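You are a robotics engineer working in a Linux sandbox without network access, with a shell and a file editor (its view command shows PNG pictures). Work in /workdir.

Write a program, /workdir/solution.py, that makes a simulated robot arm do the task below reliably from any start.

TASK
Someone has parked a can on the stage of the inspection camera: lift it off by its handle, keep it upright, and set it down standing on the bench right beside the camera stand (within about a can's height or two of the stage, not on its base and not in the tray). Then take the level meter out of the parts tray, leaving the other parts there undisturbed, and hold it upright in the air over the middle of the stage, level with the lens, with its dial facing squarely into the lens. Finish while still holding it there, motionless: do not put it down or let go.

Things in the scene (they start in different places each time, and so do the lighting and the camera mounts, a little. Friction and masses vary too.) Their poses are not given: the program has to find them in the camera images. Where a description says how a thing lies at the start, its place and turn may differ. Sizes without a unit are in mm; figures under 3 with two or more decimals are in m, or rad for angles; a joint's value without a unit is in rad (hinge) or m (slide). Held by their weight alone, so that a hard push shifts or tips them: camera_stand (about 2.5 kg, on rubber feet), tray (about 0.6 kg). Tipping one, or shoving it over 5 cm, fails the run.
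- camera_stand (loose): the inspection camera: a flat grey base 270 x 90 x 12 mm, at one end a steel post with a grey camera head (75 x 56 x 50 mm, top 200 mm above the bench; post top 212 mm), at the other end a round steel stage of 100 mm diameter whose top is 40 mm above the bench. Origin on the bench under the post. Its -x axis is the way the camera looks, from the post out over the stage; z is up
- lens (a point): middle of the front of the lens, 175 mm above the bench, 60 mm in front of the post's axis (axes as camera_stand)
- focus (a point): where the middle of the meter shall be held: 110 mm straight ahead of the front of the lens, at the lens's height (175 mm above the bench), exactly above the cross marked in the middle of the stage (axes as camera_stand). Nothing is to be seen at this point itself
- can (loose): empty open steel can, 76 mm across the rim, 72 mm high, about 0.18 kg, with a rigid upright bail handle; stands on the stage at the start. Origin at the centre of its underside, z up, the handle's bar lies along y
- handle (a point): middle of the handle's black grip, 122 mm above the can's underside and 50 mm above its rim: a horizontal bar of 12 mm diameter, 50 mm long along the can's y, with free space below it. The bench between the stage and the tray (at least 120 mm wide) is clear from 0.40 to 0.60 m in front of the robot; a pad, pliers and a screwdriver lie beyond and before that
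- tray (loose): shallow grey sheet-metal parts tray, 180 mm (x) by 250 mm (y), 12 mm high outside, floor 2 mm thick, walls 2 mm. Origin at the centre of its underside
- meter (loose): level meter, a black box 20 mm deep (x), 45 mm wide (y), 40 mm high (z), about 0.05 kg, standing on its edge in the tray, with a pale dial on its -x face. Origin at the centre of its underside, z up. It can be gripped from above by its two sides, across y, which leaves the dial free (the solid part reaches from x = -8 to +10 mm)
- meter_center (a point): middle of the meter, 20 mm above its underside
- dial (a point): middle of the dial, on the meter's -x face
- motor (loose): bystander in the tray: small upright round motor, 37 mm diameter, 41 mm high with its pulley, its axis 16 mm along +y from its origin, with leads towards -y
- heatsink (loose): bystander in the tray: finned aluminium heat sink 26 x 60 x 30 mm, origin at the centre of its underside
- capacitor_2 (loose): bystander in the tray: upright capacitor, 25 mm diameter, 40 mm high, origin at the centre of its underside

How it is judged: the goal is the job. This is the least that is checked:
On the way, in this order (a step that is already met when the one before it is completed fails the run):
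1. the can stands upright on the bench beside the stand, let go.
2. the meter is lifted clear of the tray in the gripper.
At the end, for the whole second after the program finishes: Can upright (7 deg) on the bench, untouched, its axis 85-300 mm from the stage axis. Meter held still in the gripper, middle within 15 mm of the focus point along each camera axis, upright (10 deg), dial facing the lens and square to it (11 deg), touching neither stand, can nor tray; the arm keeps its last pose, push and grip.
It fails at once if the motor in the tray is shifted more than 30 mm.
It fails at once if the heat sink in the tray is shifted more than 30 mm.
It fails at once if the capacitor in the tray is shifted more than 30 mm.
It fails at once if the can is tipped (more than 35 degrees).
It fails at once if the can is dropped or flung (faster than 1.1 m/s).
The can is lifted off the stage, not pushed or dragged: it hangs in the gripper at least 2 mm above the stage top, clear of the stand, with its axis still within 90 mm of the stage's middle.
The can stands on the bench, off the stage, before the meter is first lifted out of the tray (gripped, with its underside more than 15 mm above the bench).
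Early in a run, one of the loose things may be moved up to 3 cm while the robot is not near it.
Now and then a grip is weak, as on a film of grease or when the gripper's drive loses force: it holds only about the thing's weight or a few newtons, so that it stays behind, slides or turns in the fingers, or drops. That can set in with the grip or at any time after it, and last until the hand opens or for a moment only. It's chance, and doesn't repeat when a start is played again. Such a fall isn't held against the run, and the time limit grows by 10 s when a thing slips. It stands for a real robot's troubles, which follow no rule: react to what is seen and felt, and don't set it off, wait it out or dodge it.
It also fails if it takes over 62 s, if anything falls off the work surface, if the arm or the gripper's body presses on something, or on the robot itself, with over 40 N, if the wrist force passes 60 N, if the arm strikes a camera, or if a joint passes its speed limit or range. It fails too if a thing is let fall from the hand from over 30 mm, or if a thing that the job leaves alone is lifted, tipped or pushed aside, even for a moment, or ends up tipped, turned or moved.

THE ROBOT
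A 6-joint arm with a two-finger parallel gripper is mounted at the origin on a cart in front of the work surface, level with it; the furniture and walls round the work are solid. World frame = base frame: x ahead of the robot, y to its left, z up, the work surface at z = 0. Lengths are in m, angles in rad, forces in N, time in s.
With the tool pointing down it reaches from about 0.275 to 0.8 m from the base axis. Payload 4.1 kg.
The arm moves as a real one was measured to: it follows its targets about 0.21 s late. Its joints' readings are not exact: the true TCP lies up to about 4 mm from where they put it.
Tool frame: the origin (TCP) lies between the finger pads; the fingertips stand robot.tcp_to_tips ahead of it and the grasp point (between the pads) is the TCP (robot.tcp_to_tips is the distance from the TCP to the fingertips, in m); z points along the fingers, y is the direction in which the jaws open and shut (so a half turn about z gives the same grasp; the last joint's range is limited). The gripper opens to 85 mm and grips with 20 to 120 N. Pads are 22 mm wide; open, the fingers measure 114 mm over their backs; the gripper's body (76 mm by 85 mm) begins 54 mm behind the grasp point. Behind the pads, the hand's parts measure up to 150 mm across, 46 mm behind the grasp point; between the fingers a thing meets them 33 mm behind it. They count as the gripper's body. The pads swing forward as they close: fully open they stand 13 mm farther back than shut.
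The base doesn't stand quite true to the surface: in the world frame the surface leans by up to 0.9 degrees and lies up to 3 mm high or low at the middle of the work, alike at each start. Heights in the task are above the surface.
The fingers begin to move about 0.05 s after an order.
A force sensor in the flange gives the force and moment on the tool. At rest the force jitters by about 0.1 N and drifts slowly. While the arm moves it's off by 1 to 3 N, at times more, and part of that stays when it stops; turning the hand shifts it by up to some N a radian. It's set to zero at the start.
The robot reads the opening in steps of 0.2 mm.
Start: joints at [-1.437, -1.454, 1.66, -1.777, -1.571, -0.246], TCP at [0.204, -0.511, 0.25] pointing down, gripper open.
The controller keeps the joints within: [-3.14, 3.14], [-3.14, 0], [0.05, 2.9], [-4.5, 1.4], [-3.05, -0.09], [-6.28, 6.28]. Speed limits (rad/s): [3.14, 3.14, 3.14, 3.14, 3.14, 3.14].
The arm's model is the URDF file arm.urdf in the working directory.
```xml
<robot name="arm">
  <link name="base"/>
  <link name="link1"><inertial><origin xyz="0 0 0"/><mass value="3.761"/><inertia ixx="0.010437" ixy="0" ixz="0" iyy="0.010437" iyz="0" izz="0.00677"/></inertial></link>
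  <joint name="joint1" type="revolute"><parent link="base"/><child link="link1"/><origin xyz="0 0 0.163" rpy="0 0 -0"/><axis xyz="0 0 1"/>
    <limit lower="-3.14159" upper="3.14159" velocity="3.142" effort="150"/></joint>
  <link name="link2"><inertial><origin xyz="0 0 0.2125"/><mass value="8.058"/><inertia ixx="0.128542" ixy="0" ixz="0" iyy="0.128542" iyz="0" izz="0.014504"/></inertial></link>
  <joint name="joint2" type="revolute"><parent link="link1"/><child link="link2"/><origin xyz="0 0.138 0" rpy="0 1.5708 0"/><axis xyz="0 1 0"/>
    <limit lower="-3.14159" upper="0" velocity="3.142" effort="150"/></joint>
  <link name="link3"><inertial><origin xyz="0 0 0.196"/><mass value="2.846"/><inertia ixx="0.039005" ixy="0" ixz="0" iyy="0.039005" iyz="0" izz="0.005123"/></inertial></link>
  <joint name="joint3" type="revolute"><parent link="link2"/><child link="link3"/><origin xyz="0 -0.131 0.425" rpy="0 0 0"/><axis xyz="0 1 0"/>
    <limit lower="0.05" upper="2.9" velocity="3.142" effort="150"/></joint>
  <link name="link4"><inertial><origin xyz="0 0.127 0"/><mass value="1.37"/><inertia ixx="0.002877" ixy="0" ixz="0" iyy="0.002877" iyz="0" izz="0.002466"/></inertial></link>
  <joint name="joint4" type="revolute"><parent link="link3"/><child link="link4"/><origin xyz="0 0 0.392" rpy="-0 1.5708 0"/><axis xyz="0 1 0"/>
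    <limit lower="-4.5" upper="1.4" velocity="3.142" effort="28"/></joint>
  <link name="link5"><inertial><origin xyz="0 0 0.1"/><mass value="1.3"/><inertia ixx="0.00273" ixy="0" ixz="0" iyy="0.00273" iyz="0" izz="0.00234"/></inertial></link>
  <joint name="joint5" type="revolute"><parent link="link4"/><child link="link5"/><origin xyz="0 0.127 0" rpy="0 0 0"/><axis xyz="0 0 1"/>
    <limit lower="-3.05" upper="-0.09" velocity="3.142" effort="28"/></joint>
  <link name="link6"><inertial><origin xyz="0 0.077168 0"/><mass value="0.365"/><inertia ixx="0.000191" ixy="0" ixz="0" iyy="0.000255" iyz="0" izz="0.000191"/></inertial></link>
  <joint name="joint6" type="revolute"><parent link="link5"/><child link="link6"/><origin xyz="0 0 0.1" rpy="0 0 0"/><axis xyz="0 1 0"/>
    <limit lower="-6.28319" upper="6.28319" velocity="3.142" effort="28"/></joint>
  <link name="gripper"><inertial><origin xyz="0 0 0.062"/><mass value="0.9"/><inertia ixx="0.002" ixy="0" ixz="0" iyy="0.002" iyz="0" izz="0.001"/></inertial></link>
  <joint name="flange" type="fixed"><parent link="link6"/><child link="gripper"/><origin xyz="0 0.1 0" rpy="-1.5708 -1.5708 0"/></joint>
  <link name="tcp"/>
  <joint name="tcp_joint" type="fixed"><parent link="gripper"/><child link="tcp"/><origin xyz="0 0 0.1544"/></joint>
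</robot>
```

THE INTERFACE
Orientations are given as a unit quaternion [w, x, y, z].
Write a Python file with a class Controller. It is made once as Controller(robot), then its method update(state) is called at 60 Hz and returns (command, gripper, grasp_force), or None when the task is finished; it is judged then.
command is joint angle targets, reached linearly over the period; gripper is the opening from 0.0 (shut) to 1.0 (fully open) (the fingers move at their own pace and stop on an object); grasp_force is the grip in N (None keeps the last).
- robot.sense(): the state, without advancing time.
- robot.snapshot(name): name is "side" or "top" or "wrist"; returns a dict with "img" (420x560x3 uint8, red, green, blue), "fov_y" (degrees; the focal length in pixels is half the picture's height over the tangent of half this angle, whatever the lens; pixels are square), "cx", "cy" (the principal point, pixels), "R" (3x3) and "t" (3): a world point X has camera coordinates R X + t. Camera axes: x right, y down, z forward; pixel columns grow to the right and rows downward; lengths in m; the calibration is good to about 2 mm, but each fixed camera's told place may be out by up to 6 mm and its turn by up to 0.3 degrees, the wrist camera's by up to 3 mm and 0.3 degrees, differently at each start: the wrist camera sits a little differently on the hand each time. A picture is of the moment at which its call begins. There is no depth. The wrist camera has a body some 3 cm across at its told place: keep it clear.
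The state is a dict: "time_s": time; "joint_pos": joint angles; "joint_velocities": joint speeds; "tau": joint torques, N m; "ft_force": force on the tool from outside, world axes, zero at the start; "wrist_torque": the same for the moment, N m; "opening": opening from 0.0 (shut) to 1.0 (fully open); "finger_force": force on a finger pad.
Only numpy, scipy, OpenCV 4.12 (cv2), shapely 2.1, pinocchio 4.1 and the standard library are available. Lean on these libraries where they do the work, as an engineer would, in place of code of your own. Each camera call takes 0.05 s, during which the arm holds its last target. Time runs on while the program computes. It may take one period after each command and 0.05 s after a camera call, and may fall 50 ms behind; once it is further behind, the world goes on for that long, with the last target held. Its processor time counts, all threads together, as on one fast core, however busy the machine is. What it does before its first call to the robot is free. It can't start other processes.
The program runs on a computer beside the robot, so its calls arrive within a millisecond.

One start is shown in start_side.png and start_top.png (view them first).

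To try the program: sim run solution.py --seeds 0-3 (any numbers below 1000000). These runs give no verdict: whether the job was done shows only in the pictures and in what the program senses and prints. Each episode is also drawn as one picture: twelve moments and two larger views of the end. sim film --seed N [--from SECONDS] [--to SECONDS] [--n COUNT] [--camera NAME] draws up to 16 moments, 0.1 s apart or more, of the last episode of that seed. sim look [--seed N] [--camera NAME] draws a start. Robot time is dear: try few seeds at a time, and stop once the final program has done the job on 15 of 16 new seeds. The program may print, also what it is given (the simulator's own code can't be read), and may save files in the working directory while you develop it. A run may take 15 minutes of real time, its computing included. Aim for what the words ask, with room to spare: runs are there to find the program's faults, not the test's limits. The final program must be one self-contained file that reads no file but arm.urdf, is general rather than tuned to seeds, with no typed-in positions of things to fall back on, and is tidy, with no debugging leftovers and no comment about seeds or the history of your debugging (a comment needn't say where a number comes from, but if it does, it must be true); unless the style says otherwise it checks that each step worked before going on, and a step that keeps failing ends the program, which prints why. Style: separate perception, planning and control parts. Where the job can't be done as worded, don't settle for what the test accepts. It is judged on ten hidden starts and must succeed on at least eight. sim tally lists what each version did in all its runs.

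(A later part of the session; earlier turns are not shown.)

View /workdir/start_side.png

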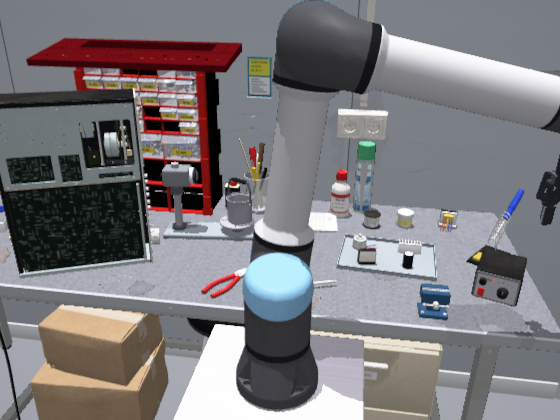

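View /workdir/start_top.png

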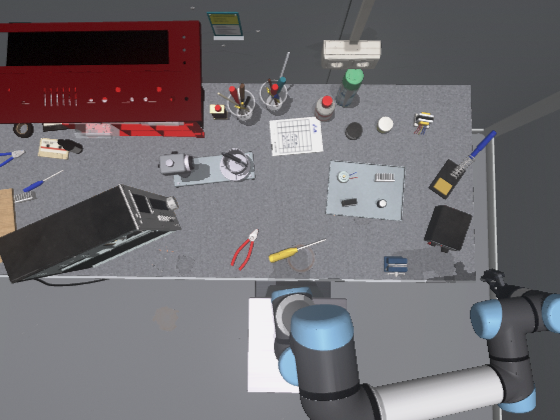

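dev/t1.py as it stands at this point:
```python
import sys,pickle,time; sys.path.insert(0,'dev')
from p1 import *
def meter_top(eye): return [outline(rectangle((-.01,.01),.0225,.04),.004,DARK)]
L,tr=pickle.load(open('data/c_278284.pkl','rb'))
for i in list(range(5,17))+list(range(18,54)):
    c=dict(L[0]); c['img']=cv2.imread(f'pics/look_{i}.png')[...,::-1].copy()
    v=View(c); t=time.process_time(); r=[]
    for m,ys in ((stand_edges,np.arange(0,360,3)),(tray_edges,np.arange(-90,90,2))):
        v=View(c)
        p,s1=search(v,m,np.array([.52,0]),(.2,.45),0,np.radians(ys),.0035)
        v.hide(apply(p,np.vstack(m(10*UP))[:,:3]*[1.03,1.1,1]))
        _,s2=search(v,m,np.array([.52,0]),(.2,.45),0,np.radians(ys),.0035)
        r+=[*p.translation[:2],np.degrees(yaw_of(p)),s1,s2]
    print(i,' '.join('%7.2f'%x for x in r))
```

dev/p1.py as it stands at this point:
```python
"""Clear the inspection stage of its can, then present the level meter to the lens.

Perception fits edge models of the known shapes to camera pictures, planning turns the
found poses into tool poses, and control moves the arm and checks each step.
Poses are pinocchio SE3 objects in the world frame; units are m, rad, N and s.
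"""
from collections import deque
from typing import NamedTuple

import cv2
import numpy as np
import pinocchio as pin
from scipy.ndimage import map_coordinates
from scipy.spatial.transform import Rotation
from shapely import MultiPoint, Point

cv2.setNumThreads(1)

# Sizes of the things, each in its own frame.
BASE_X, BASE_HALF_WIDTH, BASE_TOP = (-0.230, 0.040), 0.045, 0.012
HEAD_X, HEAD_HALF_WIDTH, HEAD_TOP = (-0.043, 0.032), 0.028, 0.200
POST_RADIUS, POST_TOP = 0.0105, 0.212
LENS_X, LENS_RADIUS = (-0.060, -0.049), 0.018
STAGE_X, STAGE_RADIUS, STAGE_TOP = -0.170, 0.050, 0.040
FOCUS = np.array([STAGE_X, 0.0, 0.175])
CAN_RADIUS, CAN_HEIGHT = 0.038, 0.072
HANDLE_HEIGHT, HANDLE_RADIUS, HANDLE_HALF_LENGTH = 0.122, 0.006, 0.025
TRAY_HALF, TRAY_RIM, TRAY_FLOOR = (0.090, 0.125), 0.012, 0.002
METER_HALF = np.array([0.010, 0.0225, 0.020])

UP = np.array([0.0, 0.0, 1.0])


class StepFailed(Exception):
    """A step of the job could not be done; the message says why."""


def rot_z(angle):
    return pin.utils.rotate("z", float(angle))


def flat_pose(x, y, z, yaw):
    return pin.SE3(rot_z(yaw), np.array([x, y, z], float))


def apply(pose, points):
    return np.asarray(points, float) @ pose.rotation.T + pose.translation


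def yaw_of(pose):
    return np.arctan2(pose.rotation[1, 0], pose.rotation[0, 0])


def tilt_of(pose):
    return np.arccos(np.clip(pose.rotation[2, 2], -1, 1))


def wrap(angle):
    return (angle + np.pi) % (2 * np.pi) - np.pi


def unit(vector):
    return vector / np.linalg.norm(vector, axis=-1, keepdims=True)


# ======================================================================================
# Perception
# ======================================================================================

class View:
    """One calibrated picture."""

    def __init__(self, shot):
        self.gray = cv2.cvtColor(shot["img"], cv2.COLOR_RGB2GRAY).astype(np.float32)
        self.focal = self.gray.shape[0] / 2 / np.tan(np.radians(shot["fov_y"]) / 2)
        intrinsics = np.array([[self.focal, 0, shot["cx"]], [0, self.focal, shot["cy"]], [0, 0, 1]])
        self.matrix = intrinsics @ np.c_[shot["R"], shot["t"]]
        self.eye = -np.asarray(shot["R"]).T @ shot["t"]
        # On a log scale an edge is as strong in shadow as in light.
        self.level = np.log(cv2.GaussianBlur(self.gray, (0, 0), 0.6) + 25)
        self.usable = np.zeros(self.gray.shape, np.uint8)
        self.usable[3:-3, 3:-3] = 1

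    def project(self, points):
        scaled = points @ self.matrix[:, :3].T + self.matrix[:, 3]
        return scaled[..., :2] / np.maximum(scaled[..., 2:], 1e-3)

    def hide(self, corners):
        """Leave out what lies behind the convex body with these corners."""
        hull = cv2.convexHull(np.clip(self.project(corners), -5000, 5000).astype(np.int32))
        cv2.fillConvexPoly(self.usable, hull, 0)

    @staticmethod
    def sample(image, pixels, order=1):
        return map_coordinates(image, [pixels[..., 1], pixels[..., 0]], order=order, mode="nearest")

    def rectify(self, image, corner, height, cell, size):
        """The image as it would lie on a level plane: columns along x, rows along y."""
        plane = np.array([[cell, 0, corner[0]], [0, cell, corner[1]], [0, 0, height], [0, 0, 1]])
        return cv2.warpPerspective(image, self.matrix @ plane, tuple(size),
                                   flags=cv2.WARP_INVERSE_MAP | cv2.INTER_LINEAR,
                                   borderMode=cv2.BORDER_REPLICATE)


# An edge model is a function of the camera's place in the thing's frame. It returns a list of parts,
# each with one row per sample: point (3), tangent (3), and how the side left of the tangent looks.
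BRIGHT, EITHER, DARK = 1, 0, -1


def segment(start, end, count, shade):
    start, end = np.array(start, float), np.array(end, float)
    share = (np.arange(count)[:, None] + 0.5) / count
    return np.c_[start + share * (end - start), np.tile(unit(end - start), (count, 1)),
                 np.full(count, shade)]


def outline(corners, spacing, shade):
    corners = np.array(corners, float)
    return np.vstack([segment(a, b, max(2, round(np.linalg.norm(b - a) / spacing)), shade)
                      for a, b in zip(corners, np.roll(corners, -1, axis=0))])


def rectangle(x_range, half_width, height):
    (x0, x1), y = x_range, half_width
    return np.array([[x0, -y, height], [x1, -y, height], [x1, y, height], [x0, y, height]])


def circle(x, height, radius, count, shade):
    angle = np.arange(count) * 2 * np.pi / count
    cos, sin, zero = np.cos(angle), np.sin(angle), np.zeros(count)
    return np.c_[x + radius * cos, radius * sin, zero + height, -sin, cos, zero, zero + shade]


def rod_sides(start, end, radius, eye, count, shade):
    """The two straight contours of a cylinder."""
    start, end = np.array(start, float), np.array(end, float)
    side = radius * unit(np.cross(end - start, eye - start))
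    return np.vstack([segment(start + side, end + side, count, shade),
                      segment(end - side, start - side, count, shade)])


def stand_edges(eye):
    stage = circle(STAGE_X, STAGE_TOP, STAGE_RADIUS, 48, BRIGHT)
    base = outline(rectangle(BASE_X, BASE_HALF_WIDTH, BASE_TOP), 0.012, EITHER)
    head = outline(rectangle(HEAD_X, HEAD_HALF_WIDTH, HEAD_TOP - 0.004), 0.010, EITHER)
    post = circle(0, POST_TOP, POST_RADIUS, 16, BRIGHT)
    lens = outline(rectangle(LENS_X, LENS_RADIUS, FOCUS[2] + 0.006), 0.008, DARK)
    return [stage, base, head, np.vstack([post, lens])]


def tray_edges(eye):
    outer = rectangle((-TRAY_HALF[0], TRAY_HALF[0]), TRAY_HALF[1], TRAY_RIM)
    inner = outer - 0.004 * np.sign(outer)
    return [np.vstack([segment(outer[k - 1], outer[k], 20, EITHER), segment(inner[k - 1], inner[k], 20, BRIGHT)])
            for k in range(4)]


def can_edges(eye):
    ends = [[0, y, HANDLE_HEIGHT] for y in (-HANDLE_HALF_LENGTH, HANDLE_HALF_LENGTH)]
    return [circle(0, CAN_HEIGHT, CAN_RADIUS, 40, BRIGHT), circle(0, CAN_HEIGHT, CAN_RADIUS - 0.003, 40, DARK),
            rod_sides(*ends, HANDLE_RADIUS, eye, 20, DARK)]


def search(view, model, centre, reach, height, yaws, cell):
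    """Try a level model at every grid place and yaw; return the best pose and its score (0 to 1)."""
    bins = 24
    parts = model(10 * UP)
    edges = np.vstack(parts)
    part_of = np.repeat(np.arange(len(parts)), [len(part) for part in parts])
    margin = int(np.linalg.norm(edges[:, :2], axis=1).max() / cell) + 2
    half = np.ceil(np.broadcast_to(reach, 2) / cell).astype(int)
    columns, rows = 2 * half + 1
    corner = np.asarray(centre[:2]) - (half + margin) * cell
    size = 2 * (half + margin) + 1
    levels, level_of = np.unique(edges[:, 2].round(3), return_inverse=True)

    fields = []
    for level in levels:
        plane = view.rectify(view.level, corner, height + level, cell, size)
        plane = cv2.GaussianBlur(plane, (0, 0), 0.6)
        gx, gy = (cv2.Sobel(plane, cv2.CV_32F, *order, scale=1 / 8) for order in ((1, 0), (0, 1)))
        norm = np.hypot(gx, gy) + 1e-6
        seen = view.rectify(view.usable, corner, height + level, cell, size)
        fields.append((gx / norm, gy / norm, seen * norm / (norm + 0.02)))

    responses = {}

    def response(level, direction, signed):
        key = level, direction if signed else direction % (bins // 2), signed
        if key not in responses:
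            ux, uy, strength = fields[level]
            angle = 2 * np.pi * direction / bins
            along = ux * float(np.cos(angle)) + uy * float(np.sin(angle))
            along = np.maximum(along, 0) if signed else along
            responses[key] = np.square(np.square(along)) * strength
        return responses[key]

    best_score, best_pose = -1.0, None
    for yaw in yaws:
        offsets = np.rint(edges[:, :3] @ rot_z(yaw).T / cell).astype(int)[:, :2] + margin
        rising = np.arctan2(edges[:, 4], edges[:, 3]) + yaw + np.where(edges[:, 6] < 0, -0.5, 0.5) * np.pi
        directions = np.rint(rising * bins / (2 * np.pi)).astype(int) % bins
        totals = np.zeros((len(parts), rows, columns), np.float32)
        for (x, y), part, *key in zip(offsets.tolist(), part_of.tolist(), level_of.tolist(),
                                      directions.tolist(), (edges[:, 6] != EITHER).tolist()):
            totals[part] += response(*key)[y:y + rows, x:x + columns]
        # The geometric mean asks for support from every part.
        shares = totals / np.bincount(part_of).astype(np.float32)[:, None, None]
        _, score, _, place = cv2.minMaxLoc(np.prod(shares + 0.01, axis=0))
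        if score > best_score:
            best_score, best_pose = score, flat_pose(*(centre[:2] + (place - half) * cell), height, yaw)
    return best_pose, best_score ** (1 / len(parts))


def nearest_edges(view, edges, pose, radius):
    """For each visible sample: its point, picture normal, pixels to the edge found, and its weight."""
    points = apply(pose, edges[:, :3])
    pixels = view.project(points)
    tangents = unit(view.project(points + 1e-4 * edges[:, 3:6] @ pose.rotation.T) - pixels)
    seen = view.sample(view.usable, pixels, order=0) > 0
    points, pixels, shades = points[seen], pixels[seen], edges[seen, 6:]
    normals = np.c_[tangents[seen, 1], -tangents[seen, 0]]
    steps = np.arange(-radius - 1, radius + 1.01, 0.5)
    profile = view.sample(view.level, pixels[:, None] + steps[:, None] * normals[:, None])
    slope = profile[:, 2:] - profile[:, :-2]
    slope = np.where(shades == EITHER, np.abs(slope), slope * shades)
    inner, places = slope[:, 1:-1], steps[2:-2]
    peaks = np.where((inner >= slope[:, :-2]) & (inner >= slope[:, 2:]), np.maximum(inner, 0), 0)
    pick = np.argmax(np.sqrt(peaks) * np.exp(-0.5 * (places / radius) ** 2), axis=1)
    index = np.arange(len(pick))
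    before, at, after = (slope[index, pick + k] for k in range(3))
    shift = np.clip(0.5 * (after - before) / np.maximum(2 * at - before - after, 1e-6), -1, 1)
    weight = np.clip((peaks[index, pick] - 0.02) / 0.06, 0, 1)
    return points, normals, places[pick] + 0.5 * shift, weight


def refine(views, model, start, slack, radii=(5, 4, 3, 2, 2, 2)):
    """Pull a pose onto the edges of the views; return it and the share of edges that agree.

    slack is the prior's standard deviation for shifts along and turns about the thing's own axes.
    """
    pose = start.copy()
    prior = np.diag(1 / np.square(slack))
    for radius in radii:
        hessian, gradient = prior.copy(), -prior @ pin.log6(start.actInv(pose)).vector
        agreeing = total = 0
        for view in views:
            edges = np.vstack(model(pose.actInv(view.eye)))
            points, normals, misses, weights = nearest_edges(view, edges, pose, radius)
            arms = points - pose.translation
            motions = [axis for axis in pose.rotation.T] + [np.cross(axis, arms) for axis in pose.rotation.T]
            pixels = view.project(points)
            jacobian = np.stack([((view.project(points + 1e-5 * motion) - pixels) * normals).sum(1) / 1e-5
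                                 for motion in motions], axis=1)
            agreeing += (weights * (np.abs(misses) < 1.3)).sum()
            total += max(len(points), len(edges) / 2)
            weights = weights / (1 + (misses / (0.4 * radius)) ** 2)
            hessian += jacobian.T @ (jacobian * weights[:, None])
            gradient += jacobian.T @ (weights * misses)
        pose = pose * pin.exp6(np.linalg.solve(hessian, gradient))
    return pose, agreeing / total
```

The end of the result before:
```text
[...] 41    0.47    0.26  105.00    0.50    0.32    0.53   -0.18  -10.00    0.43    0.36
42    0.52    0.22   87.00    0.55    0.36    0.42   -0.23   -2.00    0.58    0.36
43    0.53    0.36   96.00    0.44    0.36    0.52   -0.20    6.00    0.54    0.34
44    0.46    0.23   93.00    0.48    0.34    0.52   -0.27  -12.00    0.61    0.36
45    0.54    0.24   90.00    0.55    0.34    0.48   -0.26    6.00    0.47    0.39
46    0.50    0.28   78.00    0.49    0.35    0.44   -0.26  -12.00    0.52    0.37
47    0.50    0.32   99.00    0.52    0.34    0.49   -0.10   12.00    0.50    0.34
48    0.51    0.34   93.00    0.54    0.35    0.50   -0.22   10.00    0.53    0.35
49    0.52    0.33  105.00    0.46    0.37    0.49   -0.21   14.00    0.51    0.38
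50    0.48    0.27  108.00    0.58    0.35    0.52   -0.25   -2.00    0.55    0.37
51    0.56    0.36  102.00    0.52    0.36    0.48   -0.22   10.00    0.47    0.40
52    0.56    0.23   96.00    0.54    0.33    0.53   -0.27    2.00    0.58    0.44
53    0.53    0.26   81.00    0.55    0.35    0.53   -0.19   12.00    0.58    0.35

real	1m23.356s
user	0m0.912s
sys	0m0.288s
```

```bash
cd /workdir; python3 - <<'E'
import sys,pickle; sys.path.insert(0,'dev')
from p1 import *
L,tr=pickle.load(open('data/c_278284.pkl','rb'))
out=[]
print(np.abs(L[0]['img'].astype(int)-cv2.imread('pics/look_16.png')[...,::-1]).mean())
for c in (L[0],dict(L[0],img=cv2.imread('pics/look_24.png')[...,::-1].copy()),L[2]):
    v=View(c); p=v.rectify(v.level,(.3,-.5),0,.0035,(130,280)); p=cv2.GaussianBlur(p,(0,0),.6)
    n=np.hypot(*(cv2.Sobel(p,cv2.CV_32F,*o,scale=1/8) for o in ((1,0),(0,1))))
    out.append(np.clip(cv2.medianBlur(n,5)/.02*255,0,255))
cv2.imwrite('m.png',cv2.resize(np.hstack(out),None,fx=3,fy=3))
E
```

View /workdir/m.png

```text
0.0
[ WARN:0@0.299] global loadsave.cpp:1063 imwrite_ Unsupported depth image for selected encoder is fallbacked to CV_8U.
```

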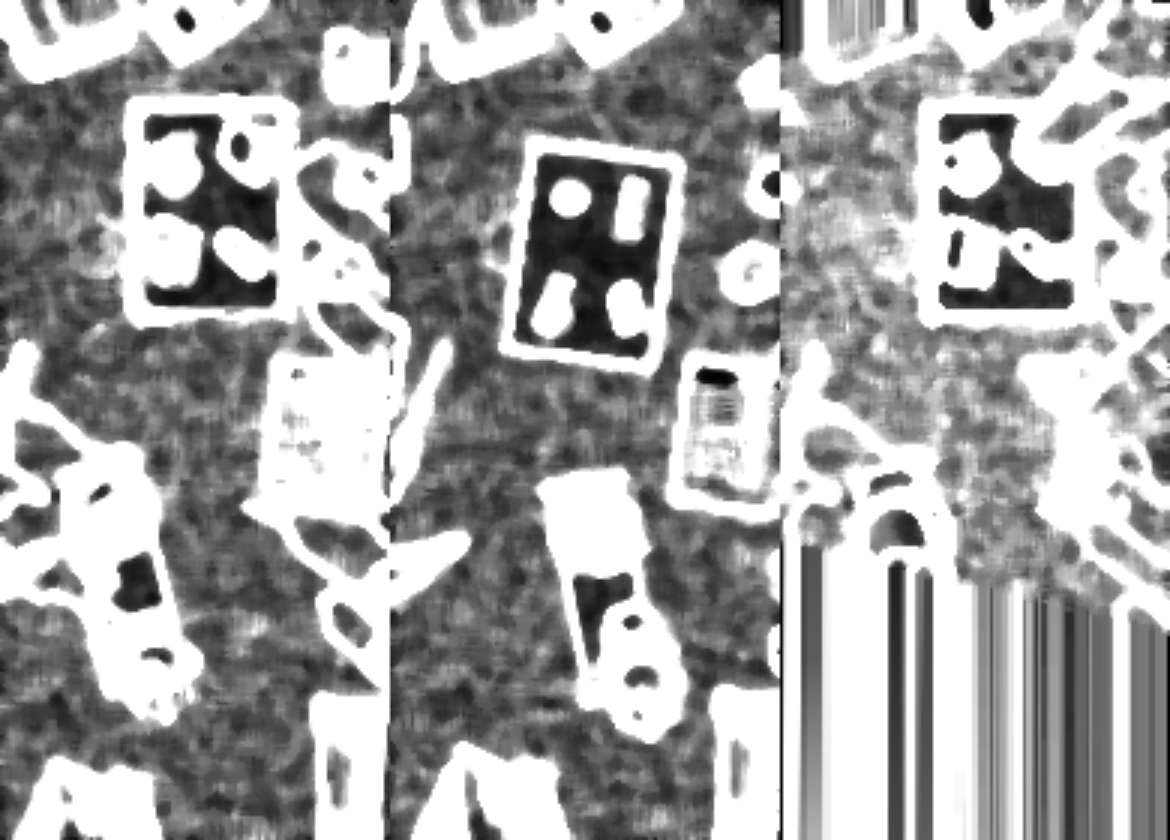

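```bash
cd /workdir; python3 - <<'E'
s=open('dev/p1.py').read()
s=s.replace("BRIGHT, EITHER, DARK = 1, 0, -1","# A PLAIN sample asks for a smooth surface in place of an edge.\nBRIGHT, EITHER, DARK, PLAIN = 1, 0, -1, 2")
s=s.replace('''    return [np.vstack([segment(outer[k - 1], outer[k], 20, EITHER), segment(inner[k - 1], inner[k], 20, BRIGHT)])
            for k in range(4)]
''','''    sides = [np.vstack([segment(outer[k - 1], outer[k], 20, EITHER),
                        segment(inner[k - 1], inner[k], 20, BRIGHT)]) for k in range(4)]
    floor = np.vstack([outline(outer * [share, share, 1], 0.020, PLAIN) for share in (0.2, 0.5, 0.85)])
    return sides + [floor]
''')
s=s.replace('''        fields.append((gx / norm, gy / norm, seen * norm / (norm + 0.02)))
''','''        fields.append((gx / norm, gy / norm, norm, seen))
''')
a=s.index("    responses = {}"); b=s.index("    best_score, best_pose = -1")
s=s[:a]+'''    @cache
    def response(level, direction, shade):
        ux, uy, norm, seen = fields[level]
        if shade == PLAIN:
            return seen / (1 + (cv2.blur(norm, (3, 3)) / 0.004) ** 4)
        angle = 2 * np.pi * direction / bins
        along = ux * float(np.cos(angle)) + uy * float(np.sin(angle))
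        along = along if shade == EITHER else np.maximum(along * shade, 0)
        return seen * np.square(np.square(along)) * norm / (norm + 0.02)

'''+s[b:]
s=s.replace("+ yaw + np.where(edges[:, 6] < 0, -0.5, 0.5) * np.pi","+ yaw + np.pi / 2").replace("(edges[:, 6] != EITHER).tolist()","edges[:, 6].tolist()")
s=s.replace("astype(int) % bins\n","astype(int) % bins * (edges[:, 6] != PLAIN)\n")
s=s.replace("from collections import deque\nfrom typing import NamedTuple\n","from functools import cache\n")
s=s.replace("            points, normals, misses,","            edges = edges[edges[:, 6] != PLAIN]\n            points, normals, misses,")
open('dev/p1.py','w').write(s)
E
python3 dev/t1.py | awk '{print $10,$11,$10-$11}' | sort -k3 -n | head -5
cat > dev/p2.py <<'E'
def meter_top(eye): return [outline(rectangle((-.01,.01),.0225,.04),.004,DARK)]
def tool_pose(p,yaw): return pin.SE3(rot_z(yaw)@np.diag([1.,-1,-1]),np.array(p,float))
m=pin.buildModelFromUrdf('arm.urdf'); d=m.createData(); F=m.getFrameId('tcp')
def fk(q):
    pin.framesForwardKinematics(m,d,np.array(q)); return d.oMf[F].copy()
def ik(P,q):
    q=q.copy()
    for i in range(30):
        T=fk(q); e=np.r_[P.translation-T.translation,pin.log3(P.rotation@T.rotation.T)]
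        if np.abs(e).max()<1e-6: break
        q+=np.linalg.solve(pin.computeFrameJacobian(m,d,q,F,pin.LOCAL_WORLD_ALIGNED),e)
    return q
import pickle
np.set_printoptions(precision=4,suppress=True)
class Controller:
    def __init__(s,r):
        s.r=r; s.st=r.sense(); s.q=np.array(s.st['joint_pos']); T=fk(s.q); s.p=T.translation; s.a=yaw_of(T); s.g=s.run(); s.o=1.; s.log=[]; s.tr=[]; s.f=30
    def move(s,p,a,T,w=30):
        p=np.array(p);p0,a0=s.p,s.a;n=int(T*60)
        for i in range(1,n+1):
            u=i/n;u=u**3*(10-15*u+6*u*u)
            s.q=ik(tool_pose(p0+(p-p0)*u,a0+(a-a0)*u),s.q); yield
        s.p,s.a=p,a
        for i in range(w): yield
    def snap(s,n):
        st=s.r.sense(); c=s.r.snapshot(n); c['name']=n;c['st']=st;s.log.append(c); return View(c)
    def run(s):
        v=s.snap('top')
        st,s1=search(v,stand_edges,np.array([.52,0]),(.24,.48),0,np.radians(np.arange(0,360,3)),.0035)
        ty,s2=search(v,tray_edges,np.array([.52,0]),(.24,.48),0,np.radians(np.arange(-90,90,2)),.0035)
        cn,s3=search(v,can_edges,st.act(np.array([STAGE_X,0,0])),.03,.04,np.radians(np.arange(-90,90,6)),.002)
        a=yaw_of(cn)+np.pi/2; a=a-np.pi if a>np.pi/2 else a
        yield from s.move([.45,-.15,.3],-.5,1.2,0)
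        yield from s.move(cn.translation+[0,0,.22],a,1.3); v=s.snap('wrist')
        cn,sc=search(v,can_edges,cn.translation,.045,.04,np.radians(np.arange(0,180,4)),.0015)
        cn,sup=refine([v],can_edges,cn,[.01,.01,.005,.002,.002,.1]); print('can',cn.translation,sc,sup)
        st,sc=search(v,stand_edges,st.translation,.045,0,yaw_of(st)+np.radians(np.arange(-12,13,2)),.002)
        st,sup=refine([v],stand_edges,st,[.01,.01,.005,.01,.01,.1]); print('stand',st.translation,sc,sup)
        a=a+wrap(2*(yaw_of(cn)+np.pi/2-a))/2; h=cn.act(np.array([0,0,.120])); s.o=.55
        yield from s.move(h+[0,0,.05],a,.5,0)
        yield from s.move(h,a,.6); s.snap('wrist'); s.o=0
        for i in range(45): yield
        s.snap('wrist')
        yield from s.move(h+[0,0,.02],a,.5); s.snap('wrist'); s.snap('top')
        sg=st.act(np.array([STAGE_X,0,0])); sp=np.array([np.clip(sg[0],.45,.55),sg[1]-.125,h[2]+.02])
        yield from s.move(sp,0,1.2,0)
        yield from s.move(sp-[0,0,.052],0,.6); f0=s.st['ft_force'][2]
        for i in range(100):
            s.p=s.p-[0,0,.012/60]; s.q=ik(tool_pose(s.p,0),s.q); yield
            if s.st['ft_force'][2]-f0>3: break
        s.p=fk(s.st['joint_pos']).translation; s.q=ik(tool_pose(s.p,0),s.q); print('touch',s.st['time_s'],s.p-h)
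        for i in range(12): yield
        s.o=.6
        for i in range(30): yield
        yield from s.move(s.p+[0,0,.1],0,.6); s.snap('wrist'); s.o=1
        yield from s.move(ty.translation+[.03,0,.25],np.pi,2.2); v=s.snap('wrist')
        me,sc=search(v,meter_top,ty.translation,(.07,.1),.002,np.radians(np.arange(-90,90,6)),.002); print('meter',me.translation,sc)
        a=yaw_of(me)+np.pi
        yield from s.move(me.translation+[0,0,.11],a,1); v=s.snap('wrist')
        me,sc=search(v,meter_top,me.translation,.015,.002,np.radians(np.arange(-90,90,3)),.001); print('meter',me.translation,sc)
        a=yaw_of(me)+np.pi; s.o=.8; g=me.translation+[0,0,.028]
        yield from s.move(g,a,1); s.snap('wrist'); s.o=0; s.f=60
        for i in range(40): yield
        s.snap('wrist')
        yield from s.move(g+[0,0,.025],a,.5); s.snap('wrist')
        yield from s.move(g+[0,0,.17],a,.8,0)
        yield from s.move(st.act(FOCUS)+[0,0,.008],yaw_of(st),1.8); s.snap('wrist');s.snap('side')
        pickle.dump((s.log,s.tr),open('data/d_%d.pkl'%int(abs(s.log[0]['t'][0])*1e5),'wb'))
    def update(s,st):
        s.st=st; s.tr.append((st,s.q.copy()))
        try: next(s.g)
        except StopIteration: return None
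        return s.q,s.o,s.f
E
cat dev/p1.py dev/p2.py > dev/first.py; sim run dev/first.py --seeds 2,3; ls data
```

```text
0.33 0.30 0.03
0.34 0.29 0.05
0.40 0.32 0.08
0.38 0.28 0.1
0.37 0.26 0.11
seed 2: ran (24.52 s, 0.63 s of it while the program computed)
  peaks (forces smoothed over 0.04 s; joint_speed as a share of its limit): {'wrist_N': 8.77, 'joint_speed': 0.91}
  printed:
    can [0.496  0.1495 0.0441] 0.6107501146935879 0.835486258400811
    stand [0.5353 0.3152 0.0003] 0.29112783447282714 0.5710488068308807
    touch 10.55 [ 0.0047 -0.1256 -0.0413]
    meter [ 0.519 -0.219  0.002] 0.7278066873550415
    meter [ 0.517 -0.223  0.002] 0.7513922452926636
seed 3: ran (24.6 s, 0.63 s of it while the program computed)
  peaks (forces smoothed over 0.04 s; joint_speed as a share of its limit): {'wrist_N': 8.81, 'joint_speed': 0.95}
  printed:
    can [0.5613 0.2285 0.0357] 0.40274839526678835 0.5215586145718893
    stand [0.5634 0.349  0.0018] 0.24533788886153382 0.1941575254284361
    touch 10.6333 [-0.0113 -0.1711 -0.0423]
    meter [ 0.418 -0.211  0.002] 0.8124183416366577
    meter [ 0.417 -0.215  0.002] 0.7512811422348022
seed 2 drawn, picture: /workdir/pics/film_6_2.png
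seed 3 drawn, picture: /workdir/pics/film_6_3.png
2 run
c_278284.pkl
d_6280.pkl
d_7189.pkl
```

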